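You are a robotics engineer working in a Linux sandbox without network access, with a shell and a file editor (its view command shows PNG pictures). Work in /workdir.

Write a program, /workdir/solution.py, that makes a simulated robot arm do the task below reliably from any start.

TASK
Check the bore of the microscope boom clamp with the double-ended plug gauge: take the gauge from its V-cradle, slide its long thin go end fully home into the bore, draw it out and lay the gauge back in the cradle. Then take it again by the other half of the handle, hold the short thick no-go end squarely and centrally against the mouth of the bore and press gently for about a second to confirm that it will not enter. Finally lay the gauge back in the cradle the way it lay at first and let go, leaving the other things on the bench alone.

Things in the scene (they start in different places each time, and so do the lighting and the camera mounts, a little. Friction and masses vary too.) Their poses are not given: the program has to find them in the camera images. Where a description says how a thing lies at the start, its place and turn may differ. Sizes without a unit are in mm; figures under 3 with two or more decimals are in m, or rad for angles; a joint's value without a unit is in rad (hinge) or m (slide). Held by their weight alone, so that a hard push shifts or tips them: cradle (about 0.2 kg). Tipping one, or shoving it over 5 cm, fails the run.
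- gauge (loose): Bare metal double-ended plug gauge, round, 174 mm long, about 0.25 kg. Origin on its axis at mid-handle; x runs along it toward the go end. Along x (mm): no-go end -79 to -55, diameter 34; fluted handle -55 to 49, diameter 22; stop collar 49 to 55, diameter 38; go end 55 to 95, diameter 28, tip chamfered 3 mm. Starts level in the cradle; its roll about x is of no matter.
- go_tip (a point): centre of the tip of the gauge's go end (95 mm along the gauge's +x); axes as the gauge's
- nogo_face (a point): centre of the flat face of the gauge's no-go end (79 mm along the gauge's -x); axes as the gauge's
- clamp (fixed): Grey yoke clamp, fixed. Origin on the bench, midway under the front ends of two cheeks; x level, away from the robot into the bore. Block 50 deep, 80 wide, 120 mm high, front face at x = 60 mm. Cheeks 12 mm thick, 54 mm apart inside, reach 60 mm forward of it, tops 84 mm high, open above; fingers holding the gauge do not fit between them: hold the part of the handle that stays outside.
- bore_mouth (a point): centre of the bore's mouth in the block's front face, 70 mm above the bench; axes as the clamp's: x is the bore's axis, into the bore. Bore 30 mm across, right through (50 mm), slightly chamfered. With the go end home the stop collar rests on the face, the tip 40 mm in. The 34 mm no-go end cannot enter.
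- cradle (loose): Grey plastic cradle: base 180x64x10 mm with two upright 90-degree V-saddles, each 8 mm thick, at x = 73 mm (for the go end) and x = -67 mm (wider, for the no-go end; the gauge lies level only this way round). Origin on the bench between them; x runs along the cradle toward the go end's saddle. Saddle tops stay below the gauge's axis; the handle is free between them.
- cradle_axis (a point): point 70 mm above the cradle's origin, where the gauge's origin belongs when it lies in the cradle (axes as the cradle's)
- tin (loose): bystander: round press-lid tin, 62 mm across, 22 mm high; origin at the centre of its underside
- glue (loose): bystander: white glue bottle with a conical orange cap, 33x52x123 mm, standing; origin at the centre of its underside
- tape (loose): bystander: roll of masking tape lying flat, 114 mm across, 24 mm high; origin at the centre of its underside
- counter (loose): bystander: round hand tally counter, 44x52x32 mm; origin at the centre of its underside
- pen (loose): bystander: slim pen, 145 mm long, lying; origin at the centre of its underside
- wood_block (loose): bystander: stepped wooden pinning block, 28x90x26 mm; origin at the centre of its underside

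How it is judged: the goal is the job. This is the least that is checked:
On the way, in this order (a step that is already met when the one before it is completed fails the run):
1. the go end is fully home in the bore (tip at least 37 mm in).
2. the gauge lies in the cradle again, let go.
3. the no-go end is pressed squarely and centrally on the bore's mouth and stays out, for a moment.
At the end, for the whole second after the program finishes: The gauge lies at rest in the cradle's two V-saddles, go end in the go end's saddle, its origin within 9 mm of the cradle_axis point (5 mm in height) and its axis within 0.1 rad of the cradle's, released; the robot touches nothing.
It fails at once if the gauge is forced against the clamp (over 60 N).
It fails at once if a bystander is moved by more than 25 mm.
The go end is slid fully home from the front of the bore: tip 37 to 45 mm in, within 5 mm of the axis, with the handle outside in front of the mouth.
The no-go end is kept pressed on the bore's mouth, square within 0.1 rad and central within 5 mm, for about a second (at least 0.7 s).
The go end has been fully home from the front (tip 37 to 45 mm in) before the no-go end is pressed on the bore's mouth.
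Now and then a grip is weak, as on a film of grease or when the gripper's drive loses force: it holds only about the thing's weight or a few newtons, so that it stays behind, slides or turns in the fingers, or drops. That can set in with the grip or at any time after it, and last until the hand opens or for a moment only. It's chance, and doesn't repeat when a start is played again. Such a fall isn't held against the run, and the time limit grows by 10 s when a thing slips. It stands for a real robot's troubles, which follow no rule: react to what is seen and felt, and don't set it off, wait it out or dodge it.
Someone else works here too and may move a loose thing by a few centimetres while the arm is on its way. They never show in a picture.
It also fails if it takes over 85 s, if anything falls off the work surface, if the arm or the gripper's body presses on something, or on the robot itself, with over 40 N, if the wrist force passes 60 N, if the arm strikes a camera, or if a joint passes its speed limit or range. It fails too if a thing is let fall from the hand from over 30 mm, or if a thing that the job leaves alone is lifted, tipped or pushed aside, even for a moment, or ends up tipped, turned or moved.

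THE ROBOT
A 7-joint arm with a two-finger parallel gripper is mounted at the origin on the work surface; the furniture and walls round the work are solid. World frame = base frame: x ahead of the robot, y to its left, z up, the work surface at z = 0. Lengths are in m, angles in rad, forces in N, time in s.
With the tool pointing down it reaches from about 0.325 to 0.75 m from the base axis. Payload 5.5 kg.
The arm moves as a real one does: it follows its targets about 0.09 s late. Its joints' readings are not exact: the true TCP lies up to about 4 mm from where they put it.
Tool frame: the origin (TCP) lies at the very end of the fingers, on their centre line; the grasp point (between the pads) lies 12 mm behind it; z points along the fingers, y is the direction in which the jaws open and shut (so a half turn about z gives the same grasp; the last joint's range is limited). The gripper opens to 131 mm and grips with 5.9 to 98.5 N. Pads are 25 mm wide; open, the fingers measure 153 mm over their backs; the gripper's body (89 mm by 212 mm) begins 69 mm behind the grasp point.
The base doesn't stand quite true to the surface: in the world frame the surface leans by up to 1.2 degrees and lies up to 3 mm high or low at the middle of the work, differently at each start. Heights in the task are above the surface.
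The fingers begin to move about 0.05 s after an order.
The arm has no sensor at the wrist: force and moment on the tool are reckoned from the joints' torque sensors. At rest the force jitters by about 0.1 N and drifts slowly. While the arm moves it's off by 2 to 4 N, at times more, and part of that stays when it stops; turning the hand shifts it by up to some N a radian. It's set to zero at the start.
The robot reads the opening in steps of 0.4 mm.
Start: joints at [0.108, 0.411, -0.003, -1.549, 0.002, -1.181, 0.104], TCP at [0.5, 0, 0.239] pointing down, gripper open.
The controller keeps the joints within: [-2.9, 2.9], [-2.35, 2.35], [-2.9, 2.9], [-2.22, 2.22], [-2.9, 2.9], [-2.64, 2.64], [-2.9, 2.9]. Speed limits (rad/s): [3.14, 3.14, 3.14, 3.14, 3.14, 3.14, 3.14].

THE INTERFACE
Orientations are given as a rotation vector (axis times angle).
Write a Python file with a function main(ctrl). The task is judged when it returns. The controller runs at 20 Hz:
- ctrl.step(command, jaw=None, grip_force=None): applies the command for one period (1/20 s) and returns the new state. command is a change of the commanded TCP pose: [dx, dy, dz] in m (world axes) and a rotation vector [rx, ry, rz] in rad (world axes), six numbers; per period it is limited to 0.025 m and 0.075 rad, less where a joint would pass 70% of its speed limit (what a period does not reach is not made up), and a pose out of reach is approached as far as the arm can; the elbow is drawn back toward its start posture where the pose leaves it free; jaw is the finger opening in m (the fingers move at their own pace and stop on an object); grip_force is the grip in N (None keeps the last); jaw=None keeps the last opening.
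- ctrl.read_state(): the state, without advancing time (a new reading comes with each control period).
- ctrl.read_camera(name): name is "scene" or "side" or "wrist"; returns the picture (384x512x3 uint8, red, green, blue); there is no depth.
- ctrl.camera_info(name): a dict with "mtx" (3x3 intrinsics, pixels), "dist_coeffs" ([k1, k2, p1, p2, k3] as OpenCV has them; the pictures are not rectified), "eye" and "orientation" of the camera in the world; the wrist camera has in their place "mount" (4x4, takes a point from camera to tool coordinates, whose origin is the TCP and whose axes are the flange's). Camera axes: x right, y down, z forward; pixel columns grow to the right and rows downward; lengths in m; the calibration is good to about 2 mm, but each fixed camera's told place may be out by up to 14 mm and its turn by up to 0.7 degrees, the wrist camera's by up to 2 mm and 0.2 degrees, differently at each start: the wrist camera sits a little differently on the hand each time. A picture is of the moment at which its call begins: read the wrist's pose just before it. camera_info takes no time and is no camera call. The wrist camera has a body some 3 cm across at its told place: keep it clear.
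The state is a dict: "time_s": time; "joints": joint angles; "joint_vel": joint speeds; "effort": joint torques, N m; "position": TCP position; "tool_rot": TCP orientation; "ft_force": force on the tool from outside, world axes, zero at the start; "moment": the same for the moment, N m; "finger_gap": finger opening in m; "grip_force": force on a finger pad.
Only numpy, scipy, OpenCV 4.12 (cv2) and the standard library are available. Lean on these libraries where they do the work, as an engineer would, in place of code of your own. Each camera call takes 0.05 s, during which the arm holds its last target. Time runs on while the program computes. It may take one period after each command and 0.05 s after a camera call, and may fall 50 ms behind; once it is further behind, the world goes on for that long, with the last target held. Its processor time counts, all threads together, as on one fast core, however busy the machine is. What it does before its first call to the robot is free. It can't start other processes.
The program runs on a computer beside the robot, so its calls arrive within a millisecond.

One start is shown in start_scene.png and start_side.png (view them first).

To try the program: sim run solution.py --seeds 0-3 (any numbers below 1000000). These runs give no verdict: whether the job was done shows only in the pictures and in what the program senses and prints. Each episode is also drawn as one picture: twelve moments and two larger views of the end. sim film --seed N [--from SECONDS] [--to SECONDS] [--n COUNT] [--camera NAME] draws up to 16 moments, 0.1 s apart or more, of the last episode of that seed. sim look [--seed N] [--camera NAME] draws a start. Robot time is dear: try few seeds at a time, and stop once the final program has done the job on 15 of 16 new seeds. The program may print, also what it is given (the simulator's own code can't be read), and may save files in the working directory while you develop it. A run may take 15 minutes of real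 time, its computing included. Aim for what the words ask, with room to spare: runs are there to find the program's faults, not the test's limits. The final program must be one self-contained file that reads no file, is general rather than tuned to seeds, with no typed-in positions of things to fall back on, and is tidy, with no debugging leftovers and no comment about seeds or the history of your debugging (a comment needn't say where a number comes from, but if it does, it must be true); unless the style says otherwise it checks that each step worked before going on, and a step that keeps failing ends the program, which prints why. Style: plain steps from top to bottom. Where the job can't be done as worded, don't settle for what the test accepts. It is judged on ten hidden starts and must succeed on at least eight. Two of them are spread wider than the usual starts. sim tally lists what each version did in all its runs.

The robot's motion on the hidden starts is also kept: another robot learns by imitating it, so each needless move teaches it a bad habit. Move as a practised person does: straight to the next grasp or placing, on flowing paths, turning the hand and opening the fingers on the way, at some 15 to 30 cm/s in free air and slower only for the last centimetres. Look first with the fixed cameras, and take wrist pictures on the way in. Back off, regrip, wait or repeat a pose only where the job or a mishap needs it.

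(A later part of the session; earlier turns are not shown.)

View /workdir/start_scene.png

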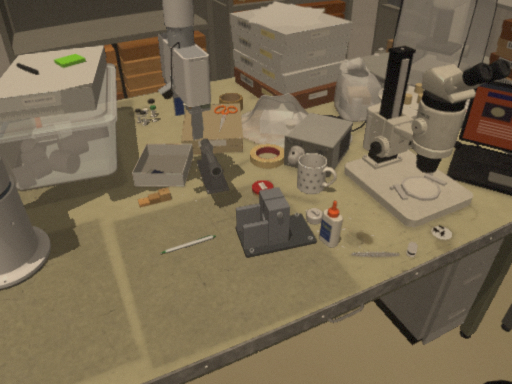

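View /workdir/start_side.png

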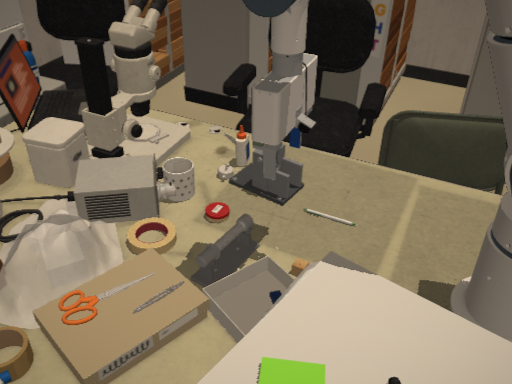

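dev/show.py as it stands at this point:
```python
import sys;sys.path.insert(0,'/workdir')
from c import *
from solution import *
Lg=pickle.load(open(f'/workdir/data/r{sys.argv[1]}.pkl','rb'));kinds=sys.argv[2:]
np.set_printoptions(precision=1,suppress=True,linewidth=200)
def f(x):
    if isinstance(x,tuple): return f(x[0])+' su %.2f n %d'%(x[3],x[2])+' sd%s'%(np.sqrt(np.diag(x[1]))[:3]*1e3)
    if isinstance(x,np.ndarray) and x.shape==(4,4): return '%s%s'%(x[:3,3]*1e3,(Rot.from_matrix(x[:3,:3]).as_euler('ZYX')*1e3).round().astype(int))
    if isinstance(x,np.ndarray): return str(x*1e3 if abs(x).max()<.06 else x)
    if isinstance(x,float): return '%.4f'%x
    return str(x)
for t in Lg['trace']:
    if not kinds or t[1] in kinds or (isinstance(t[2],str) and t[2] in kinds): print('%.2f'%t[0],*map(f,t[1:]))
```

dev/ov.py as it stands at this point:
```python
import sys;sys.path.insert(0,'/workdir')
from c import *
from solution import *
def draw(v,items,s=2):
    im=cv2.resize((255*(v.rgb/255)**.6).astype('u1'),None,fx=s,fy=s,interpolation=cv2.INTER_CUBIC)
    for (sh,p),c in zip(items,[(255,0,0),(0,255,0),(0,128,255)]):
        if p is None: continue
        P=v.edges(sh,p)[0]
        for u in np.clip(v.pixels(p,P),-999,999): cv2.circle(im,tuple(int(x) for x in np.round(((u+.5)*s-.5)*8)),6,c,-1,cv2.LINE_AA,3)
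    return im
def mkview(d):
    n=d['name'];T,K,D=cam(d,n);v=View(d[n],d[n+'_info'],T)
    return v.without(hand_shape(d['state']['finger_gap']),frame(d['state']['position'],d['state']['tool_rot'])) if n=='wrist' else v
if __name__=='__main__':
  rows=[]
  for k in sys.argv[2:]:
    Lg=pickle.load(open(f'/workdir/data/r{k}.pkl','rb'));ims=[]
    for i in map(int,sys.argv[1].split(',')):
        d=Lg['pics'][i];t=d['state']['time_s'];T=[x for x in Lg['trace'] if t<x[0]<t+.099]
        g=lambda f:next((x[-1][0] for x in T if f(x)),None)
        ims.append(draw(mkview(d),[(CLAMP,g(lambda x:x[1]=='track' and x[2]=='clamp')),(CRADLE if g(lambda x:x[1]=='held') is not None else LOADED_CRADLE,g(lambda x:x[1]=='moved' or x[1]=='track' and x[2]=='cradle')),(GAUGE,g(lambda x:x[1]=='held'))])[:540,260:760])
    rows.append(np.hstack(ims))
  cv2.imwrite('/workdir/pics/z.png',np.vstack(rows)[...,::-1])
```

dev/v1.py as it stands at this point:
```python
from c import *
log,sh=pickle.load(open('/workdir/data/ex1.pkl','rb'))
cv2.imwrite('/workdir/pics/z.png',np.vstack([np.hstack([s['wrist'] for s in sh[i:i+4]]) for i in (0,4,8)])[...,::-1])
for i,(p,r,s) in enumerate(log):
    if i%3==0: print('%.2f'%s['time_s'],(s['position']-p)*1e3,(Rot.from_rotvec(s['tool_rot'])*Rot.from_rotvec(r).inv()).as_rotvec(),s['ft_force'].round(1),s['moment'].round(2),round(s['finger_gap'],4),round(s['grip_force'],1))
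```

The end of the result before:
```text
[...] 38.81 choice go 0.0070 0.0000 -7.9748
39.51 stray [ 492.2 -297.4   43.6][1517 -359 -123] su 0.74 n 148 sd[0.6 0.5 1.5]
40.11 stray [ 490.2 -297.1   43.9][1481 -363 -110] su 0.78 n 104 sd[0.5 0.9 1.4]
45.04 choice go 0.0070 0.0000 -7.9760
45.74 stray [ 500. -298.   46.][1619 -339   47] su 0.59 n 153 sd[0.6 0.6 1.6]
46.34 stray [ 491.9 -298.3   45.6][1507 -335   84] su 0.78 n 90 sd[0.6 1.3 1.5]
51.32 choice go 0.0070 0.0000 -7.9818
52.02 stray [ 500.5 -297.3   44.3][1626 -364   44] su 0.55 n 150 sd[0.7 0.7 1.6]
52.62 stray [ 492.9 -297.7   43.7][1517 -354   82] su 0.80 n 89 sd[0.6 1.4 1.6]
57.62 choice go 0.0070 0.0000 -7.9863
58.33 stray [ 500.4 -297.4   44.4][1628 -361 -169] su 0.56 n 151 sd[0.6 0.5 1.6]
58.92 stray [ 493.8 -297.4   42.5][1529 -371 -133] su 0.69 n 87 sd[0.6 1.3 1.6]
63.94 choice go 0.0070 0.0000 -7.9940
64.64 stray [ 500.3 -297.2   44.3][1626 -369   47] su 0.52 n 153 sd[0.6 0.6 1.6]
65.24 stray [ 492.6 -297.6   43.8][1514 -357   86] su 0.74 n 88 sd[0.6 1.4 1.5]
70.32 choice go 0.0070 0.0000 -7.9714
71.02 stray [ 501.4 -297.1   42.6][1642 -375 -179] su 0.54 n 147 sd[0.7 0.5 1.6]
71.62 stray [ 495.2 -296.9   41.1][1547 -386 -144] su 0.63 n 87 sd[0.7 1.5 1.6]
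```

```bash
cd /workdir/dev; python3 show.py 24 cradle moved seat down locate| head -22; python3 - <<'E'
from ov import *
Lg=pickle.load(open('/workdir/data/r24.pkl','rb'));ims=[]
for d in Lg['pics']:
    t=d['state']['time_s']
    if d['name']=='wrist' and (5<t<15 or 19<t<28):
        T=[x for x in Lg['trace'] if t<x[0]<t+.11];g=lambda f:next((x[-1][0] for x in T if f(x)),None)
        im=draw(mkview(d),[(CRADLE,g(lambda x:x[1]=='track' and x[2]=='cradle')),(GAUGE,g(lambda x:x[1]=='stray'))],1)[:280].copy();cv2.putText(im,'%.1f'%t,(5,20),0,.7,(255,255,255),2);ims.append(im)
ims+= [ims[0]*0]*4
cv2.imwrite('/workdir/pics/z.png',np.vstack([np.hstack(ims[i:i+4]) for i in range(0,len(ims)-4,4)])[...,::-1])
E
cd ..; sim film --seed 24 --from 6 --to 15 --n 12 --camera scene
```

View /workdir/pics/z.png

```text
0.53 locate clamp 1.3684185 [ 559.3 -107.4   -1.1][94 -5  7] su 0.93 n 269 sd[0.3 0.3 0.8]
0.88 locate cradle 1.2793635 [ 496.5 -304.9   -7.5][1490    4  -13] su 0.66 n 255 sd[1.1 0.3 1.9]
2.48 track cradle [ 492.  -299.2   -4.4][1486    2  -13] su 0.97 n 145 sd[0.6 0.1 1.2]
2.48 seat [-4.8 -1.1 -0.6][-3  0  0] [ 491.8 -303.9   65. ][1483    1  -13] su 0.67 n 202 sd[0.3 0.2 0.6]
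3.17 track cradle [ 492.4 -298.8   -5.5][1488   -2  -14] su 1.00 n 90 sd[0.4 0.1 0.7]
3.67 track cradle [ 490.1 -298.5   -5.6][1484   -3  -14] su 1.00 n 69 sd[0.4 0.2 0.6]
8.93 track cradle [ 494.6 -301.1   -6.2][1481   -4  -15] su 0.95 n 83 sd[0.5 0.2 0.7]
9.43 track cradle [ 494.1 -301.6   -7.2][1479   -7  -15] su 0.95 n 115 sd[0.5 0.2 0.8]
10.47 moved [ 492.5 -272.4   -5.6][1477   -7  -15] su 0.85 n 89 sd[3.6 0.2 1.6]
10.47 track cradle [ 492.4 -272.9   -4.1][1475   -7  -15] su 0.92 n 92 sd[3.9 0.2 1.7]
11.28 moved [ 490.5 -298.7   -5.1][1479   -7  -15] su 1.00 n 54 sd[0.3 0.2 1. ]
11.28 track cradle [ 490.5 -298.7   -5.4][1478   -7  -15] su 1.00 n 54 sd[0.3 0.2 1. ]
12.28 down [ 0.3  0.1 -3.6] [1.4 0.2 1. ]
13.12 track cradle [ 490.8 -298.7   -5.3][1499   -7  -15] su 0.82 n 141 sd[1.4 0.1 0.8]
13.12 seat [-1.7 -0.6  0.1][0 0 0] [ 490.2 -300.9   64.8][1498   -7  -15] su 0.31 n 188 sd[0.3 0.2 0.6]
15.45 moved [ 488.1 -324.9   -5.4][1503   -7  -15] su 0.89 n 174 sd[0.4 0.1 1.3]
15.45 track cradle [ 488.1 -324.8   -5.4][1503   -7  -15] su 0.88 n 174 sd[0.4 0.2 1.4]
19.27 track cradle [ 486.2 -325.1   -5.8][1503   -7  -15] su 0.97 n 69 sd[0.3 0.4 1.1]
26.33 track cradle [ 487.3 -326.    -5.5][1502   -8  -15] su 0.98 n 54 sd[0.7 0.4 1.2]
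32.65 track cradle [ 487.1 -326.1   -5.5][1500   -8  -16] su 0.89 n 74 sd[0.7 0.3 1.3]
38.81 track cradle [ 487.5 -326.2   -5.5][1500   -8  -16] su 1.00 n 38 sd[0.7 0.5 1.5]
45.04 track cradle [ 487.5 -326.2   -5.5][1500   -8  -16] su 1.00 n 38 sd[0.7 0.5 1.5]
picture: /workdir/pics/part_2_24.png
```

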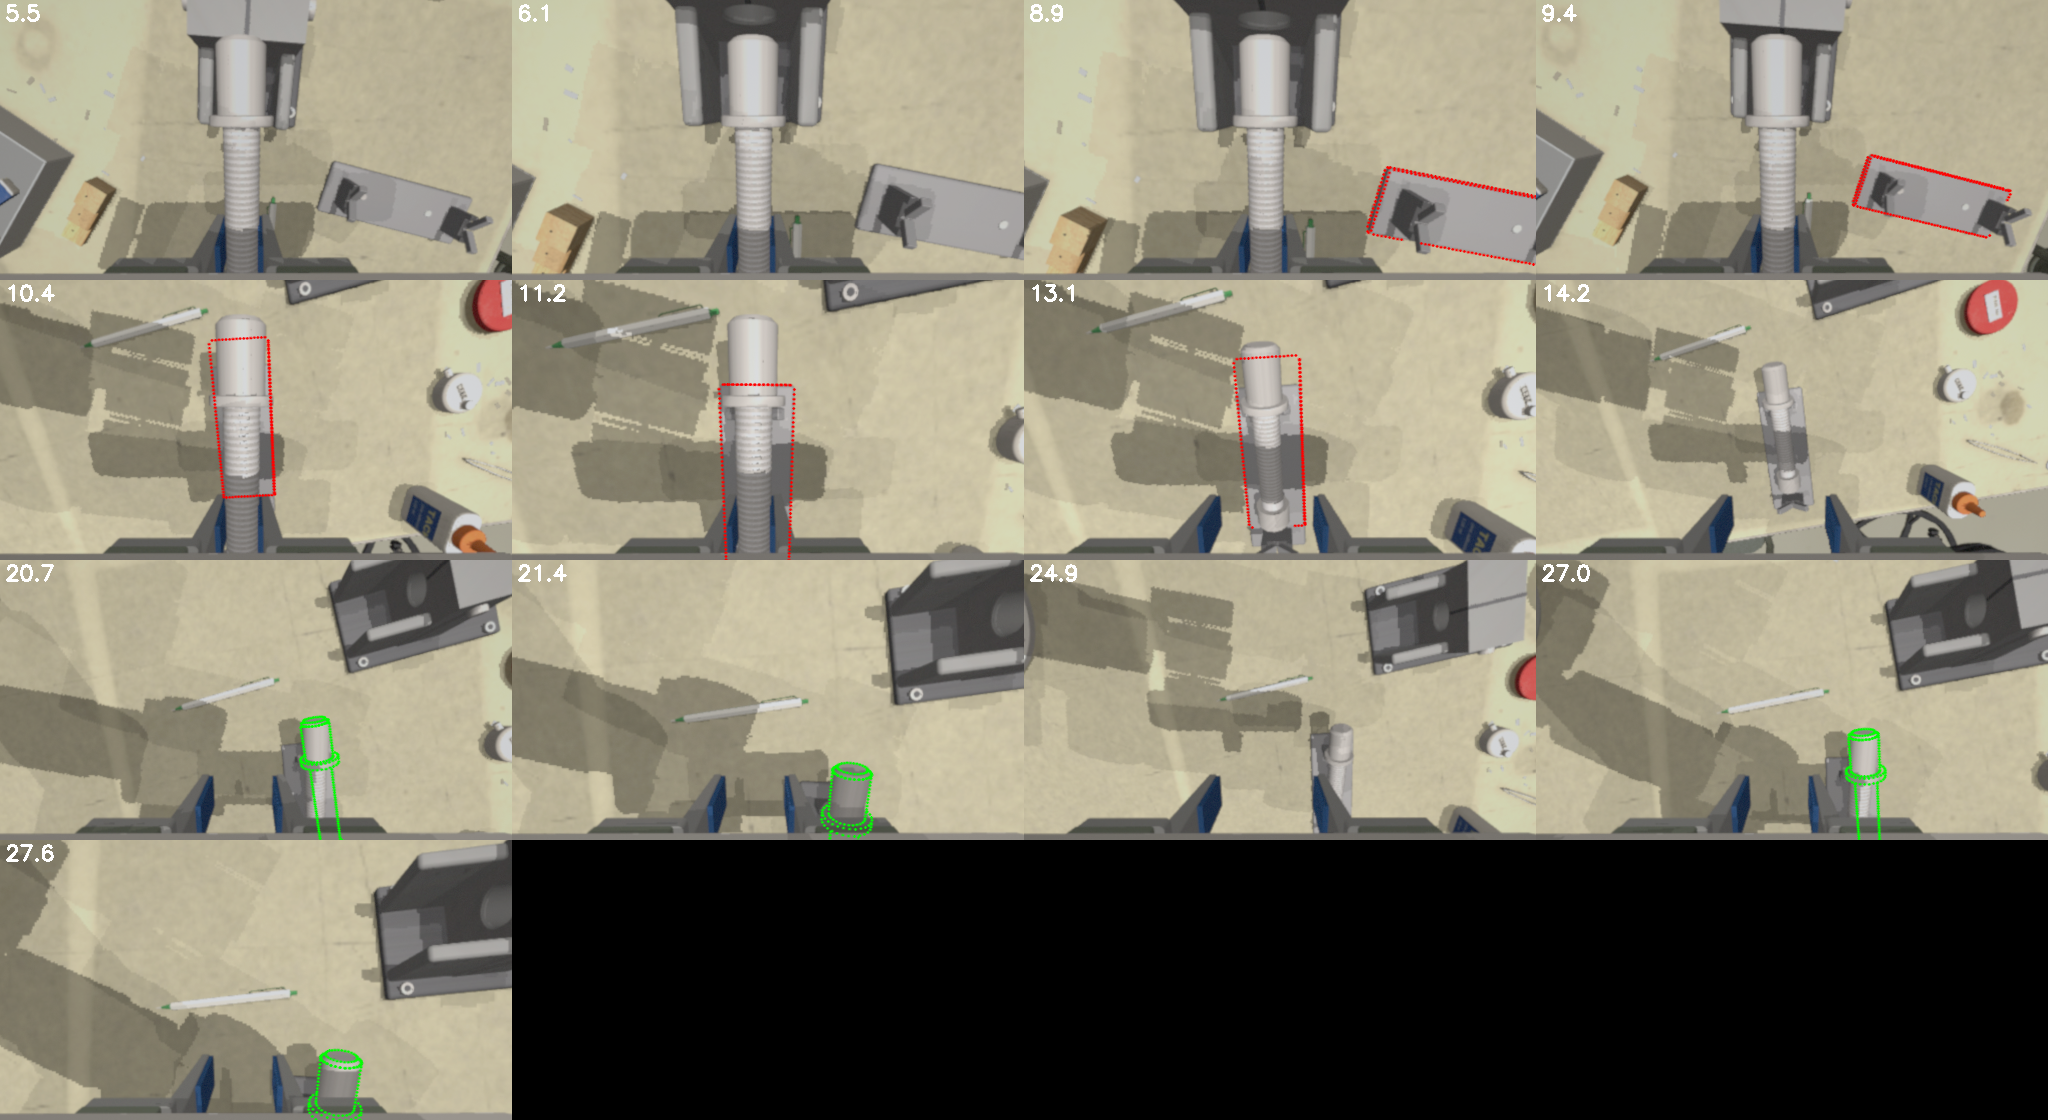

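```bash
cd /workdir/dev; python3 show.py 22 push | head -22 | tail -6; python3 show.py 22 held review | head -8;  python3 - <<'E'
from ov import *
np.set_printoptions(precision=1)
Lg=pickle.load(open(f'/workdir/data/r22.pkl','rb'))
for c,j,s in Lg['steps']:
    if 7.3<s['time_s']<9.5: print('%.2f'%s['time_s'],j,round(s['grip_force'],1),round(s['finger_gap']*1e3,1),s['position']*1e3,s['ft_force'],s['moment'])
ims=[draw(mkview(d),[],2)[:540,260:760] for d in Lg['pics'] if 6<d['state']['time_s']<12]
cv2.imwrite('/workdir/pics/z.png',np.hstack(ims)[...,::-1])
E
```

View /workdir/pics/z.png

```text
7.33 push 0.0302 [21.6  0.  -0.3] [-1.1  0.2 -0.7] [ 0.  -0.1  0.4]
7.38 push 0.0327 [24.9 -0.  -0.4] [-0.9  0.9 -1.4] [ 0.  -0.1  0.4]
7.43 push 0.0345 [28.3 -0.  -0.4] [-0.7  0.7 -2.2] [ 0.  -0.1  0.3]
7.48 push 0.0359 [31.4 -0.  -0.4] [-0.7  0.4 -2. ] [ 0.  -0.1  0.3]
7.53 push 0.0369 [33.6 -0.  -0.5] [-1.1  0.  -1.5] [ 0.  -0.1  0.3]
7.58 push 0.0378 [35.1 -0.  -0.5] [-1.3  0.3 -1.5] [ 0.  -0.1  0.3]
4.38 held [ 26.2   0.2 -13.9][   7   -7 3139] [ 26.9  -0.1 -13.9][   3   -4 3139] -0.000630714 0.8560 [ 507.7 -288.2  147.5][1816   16   -7] su 0.86 n 125 sd[0.1 0.2 0.4]
5.68 held [ 26.1   0.3 -14. ][   6   -3 3139] [ 26.1   0.2 -13.9][   6   -4 3139] 5.044043e-05 0.9070 [484.3 -42.7 157.9][270   7  -6] su 0.91 n 129 sd[0.1 0.2 0.4]
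6.38 held [ 26.2   0.3 -13.9][   5   -9 3139] [ 26.1   0.3 -14. ][   6   -4 3139] -0.0014280826 0.8992 [481.7 -33.   76.1][179  12 -10] su 0.89 n 129 sd[0.1 0.2 0.4]
9.57 review [ 22.    0.5 -13.4][   2    0 3139] [460.2 -36.3  66.7][185   9  -8] su 0.90 n 124 sd[0.2 0.2 1. ]
10.32 held [ 22.1   0.5 -13.5][   1    6 3139] [ 22.    0.5 -13.4][   2    0 3139] -0.0004415363 0.8629 [459.5 -39.2 147. ][220  -9   7] su 0.85 n 124 sd[0.1 0.2 0.4]
11.57 held [ 28.4   0.3 -14.6][   0   55 3139] [ 22.1   0.5 -13.4][   1    0 3139] -0.0072370097 0.6935 [ 501.2 -272.1  159.9][1765  -53    4] su 0.46 n 117 sd[0.2 0.2 0.5]
14.32 held [ 25.5  -0.  -13.1][    3    -8 -3141] [ 28.5  -0.4 -13.3][    0    -1 -3141] -0.0011975467 0.8000 [ 505.3 -286.6  146.9][1817   20   -8] su 0.78 n 125 sd[0.2 0.2 0.4]
15.62 held [ 25.4   0.1 -13.4][    3     1 -3141] [ 25.5  -0.  -13.3][    3    -1 -3141] 0.001995638 0.8837 [484.9 -41.  158.5][273   4  -7] su 0.90 n 129 sd[0.1 0.2 0.4]
7.33 0.0 69.9 21.1 [488.7 -30.6  52.6] [-1.7 -0.9 -2.3] [-0.   0.2  0.2]
7.38 0.0 69.9 21.1 [492.1 -30.1  52.5] [-1.7 -0.2 -3. ] [-0.1  0.3  0.3]
7.43 0.0 69.9 21.1 [495.4 -29.5  52.5] [-1.4 -0.3 -3.8] [-0.2  0.3  0.2]
7.48 0.0 69.9 21.1 [498.4 -29.   52.4] [-1.4 -0.6 -3.7] [-0.2  0.3  0.2]
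7.53 0.0 69.9 21.1 [500.6 -28.5  52.3] [-1.7 -1.  -3.1] [-0.2  0.3  0.2]
7.58 0.0 69.9 21.1 [502.1 -28.3  52.2] [-1.9 -0.8 -3.1] [-0.1  0.3  0.2]
7.63 0.03 69.9 21.1 [503.1 -28.1  52.2] [-2.  -0.4 -3.1] [-0.1  0.3  0.3]
7.68 0.03 0.0 25.4 [504.2 -28.   52.5] [-2.2 -0.5 -0.8] [-0.1  0.3  0.3]
7.73 0.042 0.0 28.3 [505.4 -28.   52.8] [-2.   0.4 -0.9] [-0.1  0.3  0.4]
7.78 0.042 0.0 34.5 [506.  -27.9  52.7] [-1.6  0.5 -0.6] [-0.1  0.3  0.4]
7.83 0.03 0.0 39.6 [505.9 -27.7  52.5] [-2.2  0.4 -0.8] [-0.1  0.3  0.3]
7.88 0.0 0.0 35.9 [506.2 -27.7  52.4] [-1.8  0.6 -0.3] [0.  0.2 0.4]
7.93 0.0 0.0 27.2 [506.3 -27.7  52.3] [-2.3  0.5 -0.3] [0.  0.3 0.4]
7.98 0.0 70.0 21.1 [506.4 -27.8  52.1] [-2.7  0.3  0.6] [-0.   0.4  0.4]
8.03 0.0 70.0 21.1 [506.4 -27.8  52. ] [-3.7  0.4  1.4] [0.  0.6 0.4]
8.08 0.0 70.0 21.1 [506.4 -27.8  51.9] [-3.8  0.6  2.8] [0.  0.6 0.4]
8.13 0.0 70.0 21.1 [506.4 -27.8  51.7] [-0.8  0.8  4.4] [ 0.2 -0.2  0.4]
8.18 0.0 70.0 21.1 [506.3 -27.8  51.5] [2.4 1.  4.9] [ 0.2 -1.   0.3]
8.23 0.0 70.0 21.1 [505.7 -27.9  51.5] [3.9 0.4 3. ] [ 0.1 -1.   0.2]
8.28 0.0 70.0 21.1 [502.  -28.4  51.3] [ 1.5 -0.2  1.3] [-0.  -0.5 -0.1]
8.33 0.0 70.0 21.1 [497.7 -28.9  51.1] [ 1.1 -0.3  0.8] [-0.  -0.4 -0.1]
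8.38 0.0 70.0 21.1 [494.5 -29.2  51.2] [ 1.1 -0.9 -0.1] [-0.2 -0.4 -0.1]
8.43 0.0 70.0 21.1 [491.3 -29.6  51.5] [ 0.3 -1.4 -1.4] [-0.4 -0.2 -0.1]
8.48 0.0 70.0 21.1 [487.7 -30.1  51.8] [ 0.7 -2.  -2.8] [-0.6 -0.1 -0.2]
8.53 0.0 70.0 21.1 [484.1 -30.5  52. ] [ 1.4 -3.9 -3.8] [-1.  -0.1 -0.4]
8.58 0.0 70.0 21.1 [480.2 -31.2  52.2] [ 1.1 -3.  -3.9] [-0.7 -0.1 -0.3]
8.63 0.0 70.0 21.1 [476.  -32.3  52.4] [-0.  -1.7 -3.1] [-0.3  0.1 -0.1]
8.68 0.0 70.0 21.1 [471.7 -33.2  52.5] [-0.3 -0.1 -2.9] [-0.   0.1 -0. ]
8.73 0.0 70.0 21.1 [468.  -34.2  52.7] [-0.8  0.2 -2.6] [0.  0.1 0.1]
8.78 0.0 70.0 21.1 [464.2 -35.5  52.8] [-1.2 -0.1 -2.3] [0.1 0.2 0.2]
8.83 0.0 70.0 21.1 [460.4 -36.5  53. ] [-0.6 -0.6 -2.1] [0.1 0.1 0.1]
8.88 0.0 70.0 21.1 [456.5 -37.3  53.1] [-0.7 -0.8 -1.9] [0.  0.1 0.1]
8.93 0.0 70.0 21.1 [452.6 -37.9  53.2] [-0.4  0.4 -1.9] [0.2 0.1 0.1]
8.98 0.0 70.0 21.1 [448.9 -38.4  53.3] [ 0.7 -0.3 -1.9] [ 0.1 -0.1 -0.1]
9.03 0.0 70.0 21.1 [445.4 -38.9  53.4] [ 0.4 -0.2 -2. ] [ 0.1 -0.1 -0.2]
9.08 0.0 70.0 21.1 [442.6 -39.4  53.5] [ 0.2 -0.  -2.1] [ 0.1 -0.  -0.1]
9.13 0.0 70.0 21.1 [440.5 -39.7  53.6] [ 0.6  0.1 -1.6] [ 0.2 -0.1 -0.1]
9.18 0.0 70.0 21.1 [439.3 -39.9  53.7] [ 0.3  0.6 -1.7] [ 0.2 -0.  -0. ]
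9.23 0.0 70.0 21.1 [438.7 -40.   53.6] [ 0.7  0.3 -1.7] [ 0.2 -0.1 -0.1]
9.28 0.0 70.0 21.1 [438.5 -40.   53.6] [ 1.1  0.2 -1.8] [ 0.2 -0.1 -0.1]
9.33 0.0 70.0 21.1 [438.4 -40.   53.5] [ 1.2  0.4 -1.9] [ 0.2 -0.2 -0.1]
9.38 0.0 70.0 21.1 [438.4 -40.   53.5] [ 1.2  0.2 -1.8] [ 0.2 -0.2 -0.2]
```

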